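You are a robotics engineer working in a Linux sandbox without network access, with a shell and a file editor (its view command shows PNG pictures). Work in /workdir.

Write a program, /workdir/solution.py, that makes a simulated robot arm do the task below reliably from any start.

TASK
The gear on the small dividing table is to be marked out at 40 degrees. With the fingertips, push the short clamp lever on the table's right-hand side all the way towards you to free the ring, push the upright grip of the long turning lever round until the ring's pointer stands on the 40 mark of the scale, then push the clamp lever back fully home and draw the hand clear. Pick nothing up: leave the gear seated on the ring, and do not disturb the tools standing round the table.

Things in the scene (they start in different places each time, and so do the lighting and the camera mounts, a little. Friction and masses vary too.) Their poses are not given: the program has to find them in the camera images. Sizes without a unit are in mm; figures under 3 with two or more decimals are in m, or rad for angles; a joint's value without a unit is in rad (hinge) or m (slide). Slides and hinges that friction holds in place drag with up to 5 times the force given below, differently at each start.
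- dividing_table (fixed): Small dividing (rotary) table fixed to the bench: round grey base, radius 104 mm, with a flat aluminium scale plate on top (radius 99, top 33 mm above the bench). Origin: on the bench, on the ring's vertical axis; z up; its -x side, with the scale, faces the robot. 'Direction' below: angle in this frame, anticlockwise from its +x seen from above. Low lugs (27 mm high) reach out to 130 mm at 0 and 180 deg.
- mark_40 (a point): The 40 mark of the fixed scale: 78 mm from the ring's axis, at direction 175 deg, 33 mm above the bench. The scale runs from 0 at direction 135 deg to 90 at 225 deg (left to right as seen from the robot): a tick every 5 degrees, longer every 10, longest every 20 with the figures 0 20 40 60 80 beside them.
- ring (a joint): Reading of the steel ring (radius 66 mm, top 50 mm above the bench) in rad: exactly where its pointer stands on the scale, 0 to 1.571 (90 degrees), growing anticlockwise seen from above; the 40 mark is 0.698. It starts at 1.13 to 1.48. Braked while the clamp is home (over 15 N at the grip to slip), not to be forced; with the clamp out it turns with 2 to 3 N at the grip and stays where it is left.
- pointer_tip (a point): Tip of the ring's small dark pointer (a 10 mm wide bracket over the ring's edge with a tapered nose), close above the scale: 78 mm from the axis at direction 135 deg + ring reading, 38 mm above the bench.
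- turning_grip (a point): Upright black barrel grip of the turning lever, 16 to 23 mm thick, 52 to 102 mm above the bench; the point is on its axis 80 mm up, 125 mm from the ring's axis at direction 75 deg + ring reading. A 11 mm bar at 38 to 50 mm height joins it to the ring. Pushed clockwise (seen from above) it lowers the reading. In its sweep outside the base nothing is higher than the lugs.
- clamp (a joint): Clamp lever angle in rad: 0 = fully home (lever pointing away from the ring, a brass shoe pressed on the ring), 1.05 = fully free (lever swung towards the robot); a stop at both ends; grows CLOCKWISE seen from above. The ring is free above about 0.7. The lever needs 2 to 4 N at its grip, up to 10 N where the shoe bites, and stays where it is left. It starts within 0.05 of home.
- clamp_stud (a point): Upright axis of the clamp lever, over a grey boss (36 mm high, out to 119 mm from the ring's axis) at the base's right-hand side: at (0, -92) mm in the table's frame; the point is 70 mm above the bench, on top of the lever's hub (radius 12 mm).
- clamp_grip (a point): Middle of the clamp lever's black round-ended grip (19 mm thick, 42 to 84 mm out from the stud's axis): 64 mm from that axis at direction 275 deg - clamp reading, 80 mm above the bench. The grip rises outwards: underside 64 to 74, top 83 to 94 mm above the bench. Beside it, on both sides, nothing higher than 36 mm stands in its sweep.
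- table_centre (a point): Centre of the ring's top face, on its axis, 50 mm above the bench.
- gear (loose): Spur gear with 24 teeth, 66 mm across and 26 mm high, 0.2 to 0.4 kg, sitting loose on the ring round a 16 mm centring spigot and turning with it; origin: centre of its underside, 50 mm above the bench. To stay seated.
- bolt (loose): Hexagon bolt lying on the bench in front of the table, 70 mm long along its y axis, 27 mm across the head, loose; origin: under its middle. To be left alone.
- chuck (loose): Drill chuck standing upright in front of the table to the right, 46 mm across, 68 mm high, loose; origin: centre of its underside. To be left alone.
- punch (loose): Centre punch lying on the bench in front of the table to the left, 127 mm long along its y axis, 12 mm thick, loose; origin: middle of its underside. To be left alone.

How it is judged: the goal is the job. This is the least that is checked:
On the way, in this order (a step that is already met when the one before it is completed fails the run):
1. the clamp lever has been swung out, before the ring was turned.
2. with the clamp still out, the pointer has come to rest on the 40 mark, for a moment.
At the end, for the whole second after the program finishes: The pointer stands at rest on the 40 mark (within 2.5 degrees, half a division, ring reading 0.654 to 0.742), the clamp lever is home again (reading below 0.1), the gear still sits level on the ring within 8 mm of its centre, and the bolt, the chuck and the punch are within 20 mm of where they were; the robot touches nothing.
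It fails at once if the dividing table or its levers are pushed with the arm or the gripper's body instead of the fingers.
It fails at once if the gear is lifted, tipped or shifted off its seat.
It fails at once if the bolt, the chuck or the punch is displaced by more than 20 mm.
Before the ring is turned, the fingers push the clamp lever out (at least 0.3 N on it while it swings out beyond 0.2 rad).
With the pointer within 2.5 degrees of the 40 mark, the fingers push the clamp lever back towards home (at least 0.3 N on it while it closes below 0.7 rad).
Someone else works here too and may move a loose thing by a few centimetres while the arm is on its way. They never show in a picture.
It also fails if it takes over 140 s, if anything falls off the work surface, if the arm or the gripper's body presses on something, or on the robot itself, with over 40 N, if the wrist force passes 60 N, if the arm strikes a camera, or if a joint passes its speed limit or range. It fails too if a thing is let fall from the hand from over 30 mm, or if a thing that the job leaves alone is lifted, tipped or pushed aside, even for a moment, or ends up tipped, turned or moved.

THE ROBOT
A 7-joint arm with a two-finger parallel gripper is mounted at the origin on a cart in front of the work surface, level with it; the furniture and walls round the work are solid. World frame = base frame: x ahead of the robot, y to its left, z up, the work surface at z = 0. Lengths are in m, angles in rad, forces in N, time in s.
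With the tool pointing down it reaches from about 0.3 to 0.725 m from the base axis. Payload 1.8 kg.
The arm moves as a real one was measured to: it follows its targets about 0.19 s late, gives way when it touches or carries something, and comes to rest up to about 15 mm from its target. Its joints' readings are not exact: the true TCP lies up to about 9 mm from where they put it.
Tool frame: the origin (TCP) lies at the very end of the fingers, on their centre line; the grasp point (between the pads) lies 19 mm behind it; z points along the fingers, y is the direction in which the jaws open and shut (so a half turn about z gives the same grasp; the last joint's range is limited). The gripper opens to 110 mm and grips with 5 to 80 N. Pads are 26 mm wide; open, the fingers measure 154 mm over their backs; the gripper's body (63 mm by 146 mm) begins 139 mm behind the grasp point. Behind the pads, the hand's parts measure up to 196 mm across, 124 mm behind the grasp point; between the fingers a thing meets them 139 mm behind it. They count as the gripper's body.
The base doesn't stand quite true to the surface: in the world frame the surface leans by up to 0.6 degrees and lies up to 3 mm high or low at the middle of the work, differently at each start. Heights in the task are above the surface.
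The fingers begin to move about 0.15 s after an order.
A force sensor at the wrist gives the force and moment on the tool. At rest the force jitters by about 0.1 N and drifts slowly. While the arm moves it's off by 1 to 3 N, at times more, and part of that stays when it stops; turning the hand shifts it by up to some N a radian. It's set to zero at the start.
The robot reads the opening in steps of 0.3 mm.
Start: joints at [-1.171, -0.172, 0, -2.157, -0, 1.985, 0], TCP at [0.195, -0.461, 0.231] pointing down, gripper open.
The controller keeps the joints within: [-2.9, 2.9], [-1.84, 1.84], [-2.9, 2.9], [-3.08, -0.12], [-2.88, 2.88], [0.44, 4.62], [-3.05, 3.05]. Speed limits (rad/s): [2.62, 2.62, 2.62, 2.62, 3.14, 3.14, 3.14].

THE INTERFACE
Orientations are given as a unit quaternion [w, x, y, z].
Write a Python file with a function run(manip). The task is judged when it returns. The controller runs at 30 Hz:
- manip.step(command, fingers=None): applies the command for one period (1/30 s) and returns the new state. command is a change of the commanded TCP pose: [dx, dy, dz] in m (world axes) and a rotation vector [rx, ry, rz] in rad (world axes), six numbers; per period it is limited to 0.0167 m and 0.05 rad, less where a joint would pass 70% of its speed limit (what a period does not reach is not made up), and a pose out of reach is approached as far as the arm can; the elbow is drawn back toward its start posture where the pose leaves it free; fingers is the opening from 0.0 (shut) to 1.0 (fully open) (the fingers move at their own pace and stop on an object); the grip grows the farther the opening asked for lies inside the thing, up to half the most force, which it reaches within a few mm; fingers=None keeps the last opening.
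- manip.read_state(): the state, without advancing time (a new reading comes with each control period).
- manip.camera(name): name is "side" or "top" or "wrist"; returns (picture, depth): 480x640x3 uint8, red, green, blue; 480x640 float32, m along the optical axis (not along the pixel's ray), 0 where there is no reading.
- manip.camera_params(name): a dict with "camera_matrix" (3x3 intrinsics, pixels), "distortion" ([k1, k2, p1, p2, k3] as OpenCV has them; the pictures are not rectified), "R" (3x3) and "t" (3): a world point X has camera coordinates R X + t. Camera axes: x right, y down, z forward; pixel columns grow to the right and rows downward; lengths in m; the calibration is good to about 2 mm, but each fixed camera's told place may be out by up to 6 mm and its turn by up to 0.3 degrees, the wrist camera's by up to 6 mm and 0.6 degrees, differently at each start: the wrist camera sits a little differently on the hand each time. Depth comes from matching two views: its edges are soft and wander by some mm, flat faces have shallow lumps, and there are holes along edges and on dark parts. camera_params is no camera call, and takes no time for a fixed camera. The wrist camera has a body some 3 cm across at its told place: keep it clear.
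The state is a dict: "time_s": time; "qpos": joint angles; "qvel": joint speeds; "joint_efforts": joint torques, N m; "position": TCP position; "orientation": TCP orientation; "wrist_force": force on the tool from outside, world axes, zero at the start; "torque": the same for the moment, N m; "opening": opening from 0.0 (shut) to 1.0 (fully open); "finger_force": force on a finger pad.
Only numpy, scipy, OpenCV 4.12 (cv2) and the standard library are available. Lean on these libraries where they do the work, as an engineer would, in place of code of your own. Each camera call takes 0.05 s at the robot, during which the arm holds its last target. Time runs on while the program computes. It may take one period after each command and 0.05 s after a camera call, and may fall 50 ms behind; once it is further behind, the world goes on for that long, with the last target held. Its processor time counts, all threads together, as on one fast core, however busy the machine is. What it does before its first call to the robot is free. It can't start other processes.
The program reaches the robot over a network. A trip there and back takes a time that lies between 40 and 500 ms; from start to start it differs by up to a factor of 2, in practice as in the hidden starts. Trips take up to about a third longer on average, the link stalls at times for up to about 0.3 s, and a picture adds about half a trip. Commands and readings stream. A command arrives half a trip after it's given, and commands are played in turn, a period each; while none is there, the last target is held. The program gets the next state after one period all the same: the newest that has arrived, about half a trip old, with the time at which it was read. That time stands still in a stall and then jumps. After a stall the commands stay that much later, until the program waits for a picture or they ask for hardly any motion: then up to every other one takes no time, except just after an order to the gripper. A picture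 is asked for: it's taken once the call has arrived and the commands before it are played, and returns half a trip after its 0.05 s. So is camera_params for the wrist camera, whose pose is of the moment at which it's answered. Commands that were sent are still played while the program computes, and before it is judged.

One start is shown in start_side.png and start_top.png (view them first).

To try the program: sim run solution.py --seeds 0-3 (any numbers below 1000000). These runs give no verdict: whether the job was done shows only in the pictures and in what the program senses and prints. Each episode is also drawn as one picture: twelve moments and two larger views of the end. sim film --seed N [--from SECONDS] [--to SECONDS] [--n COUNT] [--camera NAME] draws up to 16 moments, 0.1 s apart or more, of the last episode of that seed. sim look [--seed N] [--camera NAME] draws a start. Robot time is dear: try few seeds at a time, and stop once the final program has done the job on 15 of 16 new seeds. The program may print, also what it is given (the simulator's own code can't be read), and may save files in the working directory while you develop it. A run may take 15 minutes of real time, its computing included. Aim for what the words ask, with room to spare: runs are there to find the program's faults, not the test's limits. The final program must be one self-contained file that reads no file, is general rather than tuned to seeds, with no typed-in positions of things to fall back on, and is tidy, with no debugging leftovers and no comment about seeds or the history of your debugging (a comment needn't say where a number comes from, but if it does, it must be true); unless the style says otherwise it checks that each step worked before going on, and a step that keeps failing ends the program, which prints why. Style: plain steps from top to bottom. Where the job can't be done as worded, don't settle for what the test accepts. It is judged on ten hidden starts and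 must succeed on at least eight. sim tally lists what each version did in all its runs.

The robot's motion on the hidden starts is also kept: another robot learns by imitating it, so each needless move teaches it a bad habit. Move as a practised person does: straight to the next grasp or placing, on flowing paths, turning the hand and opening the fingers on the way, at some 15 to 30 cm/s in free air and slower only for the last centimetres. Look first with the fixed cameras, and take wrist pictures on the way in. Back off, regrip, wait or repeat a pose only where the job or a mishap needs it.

View /workdir/start_side.png

View /workdir/start_top.png

```bash
cd /workdir; ls -la; sim --help; sim run --help; sim look --help; sim film --help; python3 -c "import numpy,scipy,cv2;print(cv2.__version__)"; nproc; python3 -c "import matplotlib"
```

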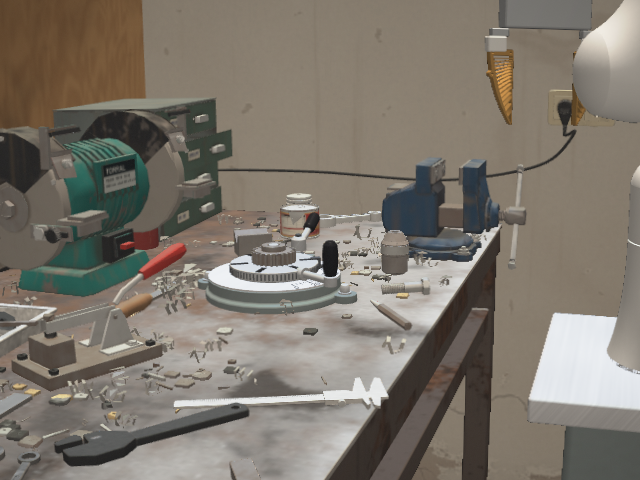

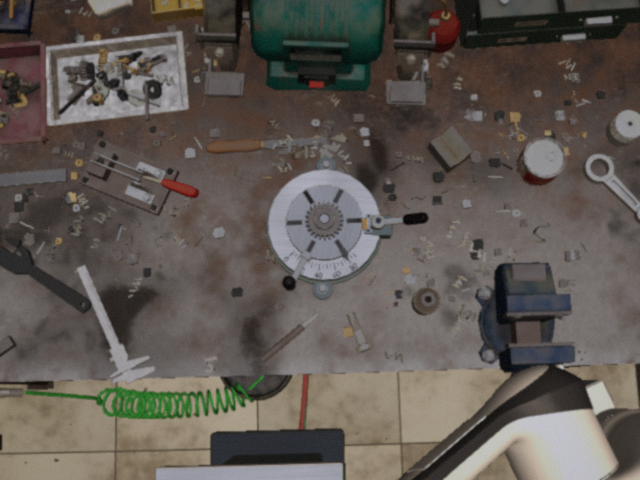

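```text
total 852
drwxr-xr-x  3 agent agent   4096 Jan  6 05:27 .
drwxr-xr-x 23 root  root    4096 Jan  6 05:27 ..
drwxr-xr-x  2 agent agent   4096 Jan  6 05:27 pics
-rw-r--r--  1 agent agent 369280 Jan  1  1970 start_side.png
-rw-r--r--  1 agent agent 484844 Jan  1  1970 start_top.png
usage: sim [-h] {run,look,film,tally} ...

positional arguments:
  {run,look,film,tally}

options:
  -h, --help            show this help message and exit
usage: sim run [-h] [--seeds SEEDS] [--film] program

positional arguments:
  program

options:
  -h, --help     show this help message and exit
  --seeds SEEDS
  --film
usage: sim look [-h] [--seed SEED] [--camera CAMERA]

options:
  -h, --help       show this help message and exit
  --seed SEED
  --camera CAMERA
usage: sim film [-h] [--seed SEED] [--from START] [--to STOP] [--n N]
                [--camera CAMERA]

options:
  -h, --help       show this help message and exit
  --seed SEED
  --from START
  --to STOP
  --n N
  --camera CAMERA
4.12.0
4
Traceback (most recent call last):
  File "<string>", line 1, in <module>
    import matplotlib
ModuleNotFoundError: No module named 'matplotlib'
```

```bash
cd /workdir; mkdir -p data; cat > cap.py <<'E'
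import numpy as np, pickle, time, os, glob
def run(manip):
    d={}
    s=manip.read_state(); print(s)
    for n in ("top","side","wrist"):
        d[n]=manip.camera(n)+(manip.camera_params(n),)
        print(n,d[n][2], manip.read_state()['time_s'])
    d['s']=s
    pickle.dump(d,open('/workdir/data/c_%d.pk'%int(time.time()*1000),'wb'))
E
sim run cap.py --seeds 0-5; ls data pics; sim look --seed 0 --camera wrist
```

```text
seed 0: ran (3.29 s)
  peaks (forces smoothed over 0.04 s; joint_speed as a share of its limit): {'wrist_N': 0.07, 'joint_speed': 0.0}
  printed:
    {'time_s': 0.0, 'qpos': array([-1.17101271e+00, -1.72183747e-01,  2.40921490e-05, -2.15818953e+00,
           -1.72119328e-07,  1.98522036e+00,  2.36357729e-05]), 'qvel': array([-8.62185348e-04, -3.28849502e-04, -5.13079849e-04, -8.12463082e-05,
            5.21452202e-04,  1.20672059e-03,  3.68431742e-04]), 'joint_efforts': array([ -0.06319362, -26.90361894,  -0.20783073,  25.29718458,
             0.76062462,   2.69710674,   0.07319035]), 'position': array([ 0.19443165, -0.46012243,  0.23068495]), 'orientation': array([-2.15227093e-04,  8.33432352e-01, -5.52621354e-01, -3.28487408e-04]), 'wrist_force': array([0., 0., 0.]), 'torque': array([-0.00284897, -0.00184282, -0.00428531]), 'finger_force': 0.0, 'opening': 1.0002081447963802}
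    top {'camera_matrix': array([[783.71637574,   0.        , 321.27223569],
           [  0.        , 783.71637574, 237.40431266],
           [  0.        ,   0.        ,   1.        ]]), 'distortion': array([-0.04657676,  0.        ,  0.        ,  0.        ,  0.        ]), 'R': array([[ 0.00258464, -0.9999916 , -0.00318143],
           [-0.9827116 , -0.00195098, -0.18513269],
           [ 0.18512493,  0.00360493, -0.98270838]]), 't': array([-0.13276827,  0.52224077,  1.29728174])} 0.3667
    side {'camera_matrix': array([[901.33849983,   0.        , 311.59418038],
           [  0.        , 901.33849983, 241.57817606],
           [  0.        ,   0.        ,   1.        ]]), 'distortion': array([-0.22007107,  0.        ,  0.        ,  0.        ,  0.        ]), 'R': array([[-0.94338812, -0.33130065, -0.01608492],
           [-0.05973411,  0.21739544, -0.9742541 ],
           [ 0.32626781, -0.91813893, -0.22487823]]), 't': array([0.41835913, 0.13927416, 1.04495259])} 0.9
    wrist {'camera_matrix': array([[466.08553305,   0.        , 314.21577105],
           [  0.        , 466.08553305, 228.841205  ],
           [  0.        ,   0.        ,   1.        ]]), 'distortion': array([0.01677678, 0.        , 0.        , 0.        , 0.        ]), 'R': array([[-9.20992824e-01, -3.89579424e-01,  3.01811234e-04],
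           [-3.80659393e-01,  9.00069543e-01,  2.12068963e-01],
           [-8.28893556e-02,  1.95199106e-01, -9.77254657e-01]]), 't': array([0.02342908, 0.4610694 , 0.56305996])} 1.8
seed 1: ran (4.49 s)
  peaks (forces smoothed over 0.04 s; joint_speed as a share of its limit): {'wrist_N': 0.05, 'joint_speed': 0.0}
  printed:
    {'time_s': 0.0, 'qpos': array([-1.17099739e+00, -1.72174129e-01,  2.80921797e-06, -2.15820788e+00,
            4.08185488e-06,  1.98526001e+00, -6.23689890e-06]), 'qvel': array([-5.71670349e-04, -5.95359679e-04,  9.90510460e-04, -3.31836677e-04,
           -2.25577315e-05,  6.14372070e-04,  5.86051253e-04]), 'joint_efforts': array([  0.20653427, -26.95867135,   0.11271439,  25.30028353,
             0.79113991,   2.6949573 ,   0.07279385]), 'position': array([ 0.19443245, -0.4601275 ,  0.23067496]), 'orientation': array([-2.15147170e-04,  8.33438575e-01, -5.52611972e-01, -3.21532469e-04]), 'wrist_force': array([0., 0., 0.]), 'torque': array([ 0.00422879, -0.00967527,  0.00286253]), 'finger_force': 0.0, 'opening': 1.0002081447963802}
    top {'camera_matrix': array([[783.71637574,   0.        , 321.27223569],
           [  0.        , 783.71637574, 237.40431266],
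           [  0.        ,   0.        ,   1.        ]]), 'distortion': array([-0.04657676,  0.        ,  0.        ,  0.        ,  0.        ]), 'R': array([[-0.01903844, -0.99980928,  0.00435296],
           [-0.98805015,  0.01814813, -0.15306062],
           [ 0.15295243, -0.00721498, -0.98820721]]), 't': array([-0.13924337,  0.49237304,  1.30500408])} 0.5917
    side {'camera_matrix': array([[901.33849983,   0.        , 311.59418038],
           [  0.        , 901.33849983, 241.57817606],
           [  0.        ,   0.        ,   1.        ]]), 'distortion': array([-0.22007107,  0.        ,  0.        ,  0.        ,  0.        ]), 'R': array([[-9.49175526e-01, -3.14746981e-01,  3.99146580e-04],
           [-7.69991475e-02,  2.30974640e-01, -9.69908164e-01],
           [ 3.05183474e-01, -9.20643825e-01, -2.43470725e-01]]), 't': array([0.41682468, 0.14002928, 1.0603169 ])} 1.3167
    wrist {'camera_matrix': array([[466.08553305,   0.        , 314.21577105],
           [  0.        , 466.08553305, 228.841205  ],
           [  0.        ,   0.        ,   1.        ]]), 'distortion': array([0.01677678, 0.        , 0.        , 0.        , 0.        ]), 'R': array([[-9.20992684e-01, -3.89579755e-01,  3.01931714e-04],
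           [-3.80659748e-01,  9.00069544e-01,  2.12068319e-01],
           [-8.28892832e-02,  1.95198437e-01, -9.77254796e-01]]), 't': array([0.02342578, 0.46106742, 0.56306277])} 2.9417
seed 2: ran (3.24 s)
  peaks (forces smoothed over 0.04 s; joint_speed as a share of its limit): {'wrist_N': 0.05, 'joint_speed': 0.0}
  printed:
    {'time_s': 0.0, 'qpos': array([-1.17097695e+00, -1.72168483e-01,  1.26575192e-05, -2.15819032e+00,
           -1.23833020e-05,  1.98527286e+00,  3.62357424e-06]), 'qvel': array([ 6.23484856e-04,  1.00655164e-04,  1.01413104e-03, -9.79416997e-04,
            4.16005521e-04,  2.08602915e-05,  3.56873406e-04]), 'joint_efforts': array([ -0.1263756 , -26.88696834,  -0.2982758 ,  25.30010597,
             0.76150778,   2.70000583,   0.05508783]), 'position': array([ 0.1944463 , -0.46013403,  0.23068156]), 'orientation': array([-2.01314827e-04,  8.33446015e-01, -5.52600759e-01, -3.15844939e-04]), 'wrist_force': array([0., 0., 0.]), 'torque': array([ 0.001065  ,  0.0055562 , -0.00302611]), 'finger_force': 0.0, 'opening': 1.0002081447963802}
    top {'camera_matrix': array([[783.71637574,   0.        , 321.27223569],
           [  0.        , 783.71637574, 237.40431266],
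           [  0.        ,   0.        ,   1.        ]]), 'distortion': array([-0.04657676,  0.        ,  0.        ,  0.        ,  0.        ]), 'R': array([[-0.02898367, -0.99946645, -0.01505867],
           [-0.98279955,  0.03124269, -0.18201357],
           [ 0.18238693,  0.00952424, -0.9831807 ]]), 't': array([-0.12818641,  0.51053206,  1.32289125])} 0.3667
    side {'camera_matrix': array([[901.33849983,   0.        , 311.59418038],
           [  0.        , 901.33849983, 241.57817606],
           [  0.        ,   0.        ,   1.        ]]), 'distortion': array([-0.22007107,  0.        ,  0.        ,  0.        ,  0.        ]), 'R': array([[-0.94195649, -0.33449215, -0.02886139],
           [-0.05243511,  0.23148012, -0.97142551],
           [ 0.33161504, -0.91352721, -0.23558333]]), 't': array([0.44737098, 0.13942746, 1.03958343])} 0.9
    wrist {'camera_matrix': array([[466.08553305,   0.        , 314.21577105],
           [  0.        , 466.08553305, 228.841205  ],
           [  0.        ,   0.        ,   1.        ]]), 'distortion': array([0.01677678, 0.        , 0.        , 0.        , 0.        ]), 'R': array([[-9.20992753e-01, -3.89579590e-01,  3.01999515e-04],
           [-3.80659496e-01,  9.00069437e-01,  2.12069227e-01],
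           [-8.28896631e-02,  1.95199262e-01, -9.77254599e-01]]), 't': array([0.02342671, 0.4610666 , 0.56306341])} 1.775
seed 3: ran (3.76 s)
  peaks (forces smoothed over 0.04 s; joint_speed as a share of its limit): {'wrist_N': 0.07, 'joint_speed': 0.0}
  printed:
    {'time_s': 0.0, 'qpos': array([-1.17099170e+00, -1.72184525e-01,  5.26635415e-06, -2.15820177e+00,
            2.45910145e-05,  1.98525209e+00,  8.45849438e-06]), 'qvel': array([ 6.70492358e-05,  3.80635765e-04,  2.27448611e-04, -7.08358559e-04,
            2.26722908e-04, -8.98712011e-04,  2.94249842e-04]), 'joint_efforts': array([ -0.26647417, -27.08125721,  -0.4721457 ,  25.23902431,
             0.74867541,   2.68894546,   0.07709775]), 'position': array([ 0.19444185, -0.46012452,  0.23068234]), 'orientation': array([-2.20417819e-04,  8.33434471e-01, -5.52618165e-01, -3.12887790e-04]), 'wrist_force': array([0., 0., 0.]), 'torque': array([-0.00281444, -0.00391258, -0.00598302]), 'finger_force': 0.0, 'opening': 1.0002081447963802}
    top {'camera_matrix': array([[783.71637574,   0.        , 321.27223569],
           [  0.        , 783.71637574, 237.40431266],
           [  0.        ,   0.        ,   1.        ]]), 'distortion': array([-0.04657676,  0.        ,  0.        ,  0.        ,  0.        ]), 'R': array([[-0.01227263, -0.99989385, -0.00785249],
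           [-0.98396328,  0.01347391, -0.17786152],
           [ 0.17794845,  0.00554373, -0.9840242 ]]), 't': array([-0.13734841,  0.50452642,  1.31523588])} 0.4583
    side {'camera_matrix': array([[901.33849983,   0.        , 311.59418038],
           [  0.        , 901.33849983, 241.57817606],
           [  0.        ,   0.        ,   1.        ]]), 'distortion': array([-0.22007107,  0.        ,  0.        ,  0.        ,  0.        ]), 'R': array([[-0.93491173, -0.35444287,  0.01761538],
           [-0.09911044,  0.21311642, -0.97198689],
           [ 0.3407597 , -0.91046782, -0.23437403]]), 't': array([0.42529235, 0.14744739, 1.04000062])} 1.2
    wrist {'camera_matrix': array([[466.08553305,   0.        , 314.21577105],
           [  0.        , 466.08553305, 228.841205  ],
           [  0.        ,   0.        ,   1.        ]]), 'distortion': array([0.01677678, 0.        , 0.        , 0.        , 0.        ]), 'R': array([[-9.20989806e-01, -3.89586557e-01,  3.03183373e-04],
           [-3.80666326e-01,  9.00067249e-01,  2.12066251e-01],
           [-8.28910462e-02,  1.95195444e-01, -9.77255245e-01]]), 't': array([0.02342819, 0.4610652 , 0.56306158])} 2.2583
seed 4: ran (3.58 s)
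  peaks (forces smoothed over 0.04 s; joint_speed as a share of its limit): {'wrist_N': 0.05, 'joint_speed': 0.0}
  printed:
    {'time_s': 0.0, 'qpos': array([-1.17099380e+00, -1.72177660e-01,  8.36931151e-06, -2.15818632e+00,
            7.27219838e-06,  1.98525023e+00, -2.43169828e-05]), 'qvel': array([-2.94564763e-04, -8.34633179e-04, -4.04319587e-04,  3.85162038e-04,
            6.01222219e-04, -5.43381951e-04, -6.20389950e-06]), 'joint_efforts': array([  0.16401147, -27.04814047,   0.03693546,  25.270185  ,
             0.76910869,   2.70561496,   0.05102708]), 'position': array([ 0.19443976, -0.46013111,  0.23068605]), 'orientation': array([-2.11737103e-04,  8.33445721e-01, -5.52601200e-01, -3.14606570e-04]), 'wrist_force': array([0., 0., 0.]), 'torque': array([ 0.01111296, -0.00798179,  0.01193404]), 'finger_force': 0.0, 'opening': 1.0002081447963802}
    top {'camera_matrix': array([[783.71637574,   0.        , 321.27223569],
           [  0.        , 783.71637574, 237.40431266],
           [  0.        ,   0.        ,   1.        ]]), 'distortion': array([-0.04657676,  0.        ,  0.        ,  0.        ,  0.        ]), 'R': array([[-0.03195413, -0.99948132,  0.00400363],
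           [-0.98270123,  0.03068606, -0.18263803],
           [ 0.18242044, -0.00977041, -0.98317207]]), 't': array([-0.13423797,  0.53139949,  1.28876273])} 0.4667
    side {'camera_matrix': array([[901.33849983,   0.        , 311.59418038],
           [  0.        , 901.33849983, 241.57817606],
           [  0.        ,   0.        ,   1.        ]]), 'distortion': array([-0.22007107,  0.        ,  0.        ,  0.        ,  0.        ]), 'R': array([[-0.93762714, -0.34609607,  0.03275459],
           [-0.10814091,  0.20082478, -0.97364005],
           [ 0.33039507, -0.91645344, -0.22572591]]), 't': array([0.42709928, 0.17669384, 1.05237819])} 1.075
    wrist {'camera_matrix': array([[466.08553305,   0.        , 314.21577105],
           [  0.        , 466.08553305, 228.841205  ],
           [  0.        ,   0.        ,   1.        ]]), 'distortion': array([0.01677678, 0.        , 0.        , 0.        , 0.        ]), 'R': array([[-9.20992604e-01, -3.89579943e-01,  3.01840569e-04],
           [-3.80659992e-01,  9.00069559e-01,  2.12067818e-01],
           [-8.28890458e-02,  1.95197993e-01, -9.77254905e-01]]), 't': array([0.02342397, 0.46106719, 0.5630636 ])} 2.1083
seed 5: ran (3.51 s)
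  peaks (forces smoothed over 0.04 s; joint_speed as a share of its limit): {'wrist_N': 0.07, 'joint_speed': 0.0}
  printed:
    {'time_s': 0.0, 'qpos': array([-1.17099046e+00, -1.72180067e-01,  4.36069874e-06, -2.15821171e+00,
            1.00622270e-05,  1.98523194e+00, -2.89829906e-05]), 'qvel': array([-4.33686072e-04, -1.03921449e-04,  9.26918829e-05,  7.66808853e-04,
            5.73812123e-04, -1.04093440e-03, -1.27292247e-03]), 'joint_efforts': array([ -0.08381988, -26.83754532,  -0.2461312 ,  25.29161787,
             0.7531248 ,   2.70271932,   0.07990158]), 'position': array([ 0.19443366, -0.46011525,  0.23067365]), 'orientation': array([-2.24493674e-04,  8.33446525e-01, -5.52599973e-01, -3.30911830e-04]), 'wrist_force': array([0., 0., 0.]), 'torque': array([-0.00093917,  0.00251387,  0.00402976]), 'finger_force': 0.0, 'opening': 1.0002081447963802}
    top {'camera_matrix': array([[783.71637574,   0.        , 321.27223569],
           [  0.        , 783.71637574, 237.40431266],
           [  0.        ,   0.        ,   1.        ]]), 'distortion': array([-0.04657676,  0.        ,  0.        ,  0.        ,  0.        ]), 'R': array([[-0.02003133, -0.99976675, -0.00807377],
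           [-0.9808501 ,  0.02121581, -0.19360521],
           [ 0.19373135,  0.00404099, -0.9810463 ]]), 't': array([-0.13643336,  0.51624192,  1.31705894])} 0.5
    side {'camera_matrix': array([[901.33849983,   0.        , 311.59418038],
           [  0.        , 901.33849983, 241.57817606],
           [  0.        ,   0.        ,   1.        ]]), 'distortion': array([-0.22007107,  0.        ,  0.        ,  0.        ,  0.        ]), 'R': array([[-0.94771979, -0.31822435, -0.02367412],
           [-0.0557169 ,  0.23806973, -0.96964861],
           [ 0.31420189, -0.91763613, -0.24335387]]), 't': array([0.43395807, 0.12610016, 1.03973577])} 1.0917
    wrist {'camera_matrix': array([[466.08553305,   0.        , 314.21577105],
           [  0.        , 466.08553305, 228.841205  ],
           [  0.        ,   0.        ,   1.        ]]), 'distortion': array([0.01677678, 0.        , 0.        , 0.        , 0.        ]), 'R': array([[-9.20992657e-01, -3.89579818e-01,  3.01926020e-04],
           [-3.80659616e-01,  9.00069060e-01,  2.12070611e-01],
           [-8.28901845e-02,  1.95200545e-01, -9.77254299e-01]]), 't': array([0.0234289 , 0.46106747, 0.56306194])} 2.0167
6 run
data:
c_1799213347439.pk
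c_1799213347590.pk
c_1799213347815.pk
c_1799213348193.pk
c_1799213354105.pk
c_1799213354344.pk

pics:
picture: /workdir/pics/look_1.png
```

```bash
cd /workdir; cat > v.py <<'E'
import numpy as np,cv2,pickle,glob
def ortho(im,P,c,half,res,z):
    n=int(2*half/res)
    a=(np.arange(n)-n/2+.5)*res
    X=np.stack([c[0]-a[:,None]+0*a[None],c[1]-a[None]+0*a[:,None],np.full((n,n),z)],-1)
    Xc=X@P['R'].T+P['t']; x=Xc[...,:2]/Xc[...,2:]
    r2=(x**2).sum(-1,keepdims=True); x=x*(1+P['distortion'][0]*r2)
    K=P['camera_matrix']
    return cv2.remap(im,(x[...,0]*K[0,0]+K[0,2]).astype('f4'),(x[...,1]*K[1,1]+K[1,2]).astype('f4'),cv2.INTER_CUBIC)
def cloud(dep,P):
    u,v=np.meshgrid(np.arange(640.),np.arange(480.))
    x=cv2.undistortPoints(np.stack([u,v],-1).reshape(-1,1,2),P['camera_matrix'],P['distortion']).reshape(480,640,2)
    Xc=np.concatenate([x,np.ones((480,640,1))],-1)*dep[...,None]
    return (Xc-P['t'])@P['R']
if __name__=='__main__':
    rows=[];r2=[];r3=[]
    for f in sorted(glob.glob('data/c_*.pk')):
        d=pickle.load(open(f,'rb'))
        im,dep,P=d['top']
        X=cloud(dep,P)
        h=cv2.applyColorMap(np.clip((X[...,2]+.01)/.12*255,0,255).astype('u1'),cv2.COLORMAP_TURBO);h[dep==0]=0
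        rows.append(cv2.resize(im[110:380,190:490,::-1],None,fx=2,fy=2,interpolation=cv2.INTER_CUBIC))
        r2.append(cv2.resize(h[110:380,190:490],None,fx=2,fy=2,interpolation=cv2.INTER_NEAREST))
    g=lambda r:np.vstack([np.hstack(r[:3]),np.hstack(r[3:6])])
    cv2.imwrite('a.png',g(rows));cv2.imwrite('b.png',g(r2))
    P=d['wrist'][2];from scipy.spatial.transform import Rotation as Ro
    q=d['s']['orientation'];Rt=Ro.from_quat(np.roll(q,-1)).as_matrix()
    print(Rt.T@(-P['R'].T@P['t']-d['s']['position']),Rt.T@P['R'].T,Rt)
E
python3 v.py
```

View /workdir/a.png

View /workdir/b.png

View /workdir/pics/look_1.png

```text
[ 0.07028428 -0.02376616 -0.22183928] [[ 3.43092334e-04 -9.77415471e-01 -2.11326476e-01]
 [ 9.99999894e-01  2.70394737e-04  3.72903104e-04]
 [-3.07339696e-04 -2.11326581e-01  9.77415460e-01]] [[ 3.89263629e-01 -9.21126344e-01 -2.90402645e-04]
 [-9.21126078e-01 -3.89263738e-01  7.00646701e-04]
 [-7.58427354e-04 -5.23882816e-06 -9.99999712e-01]]
```

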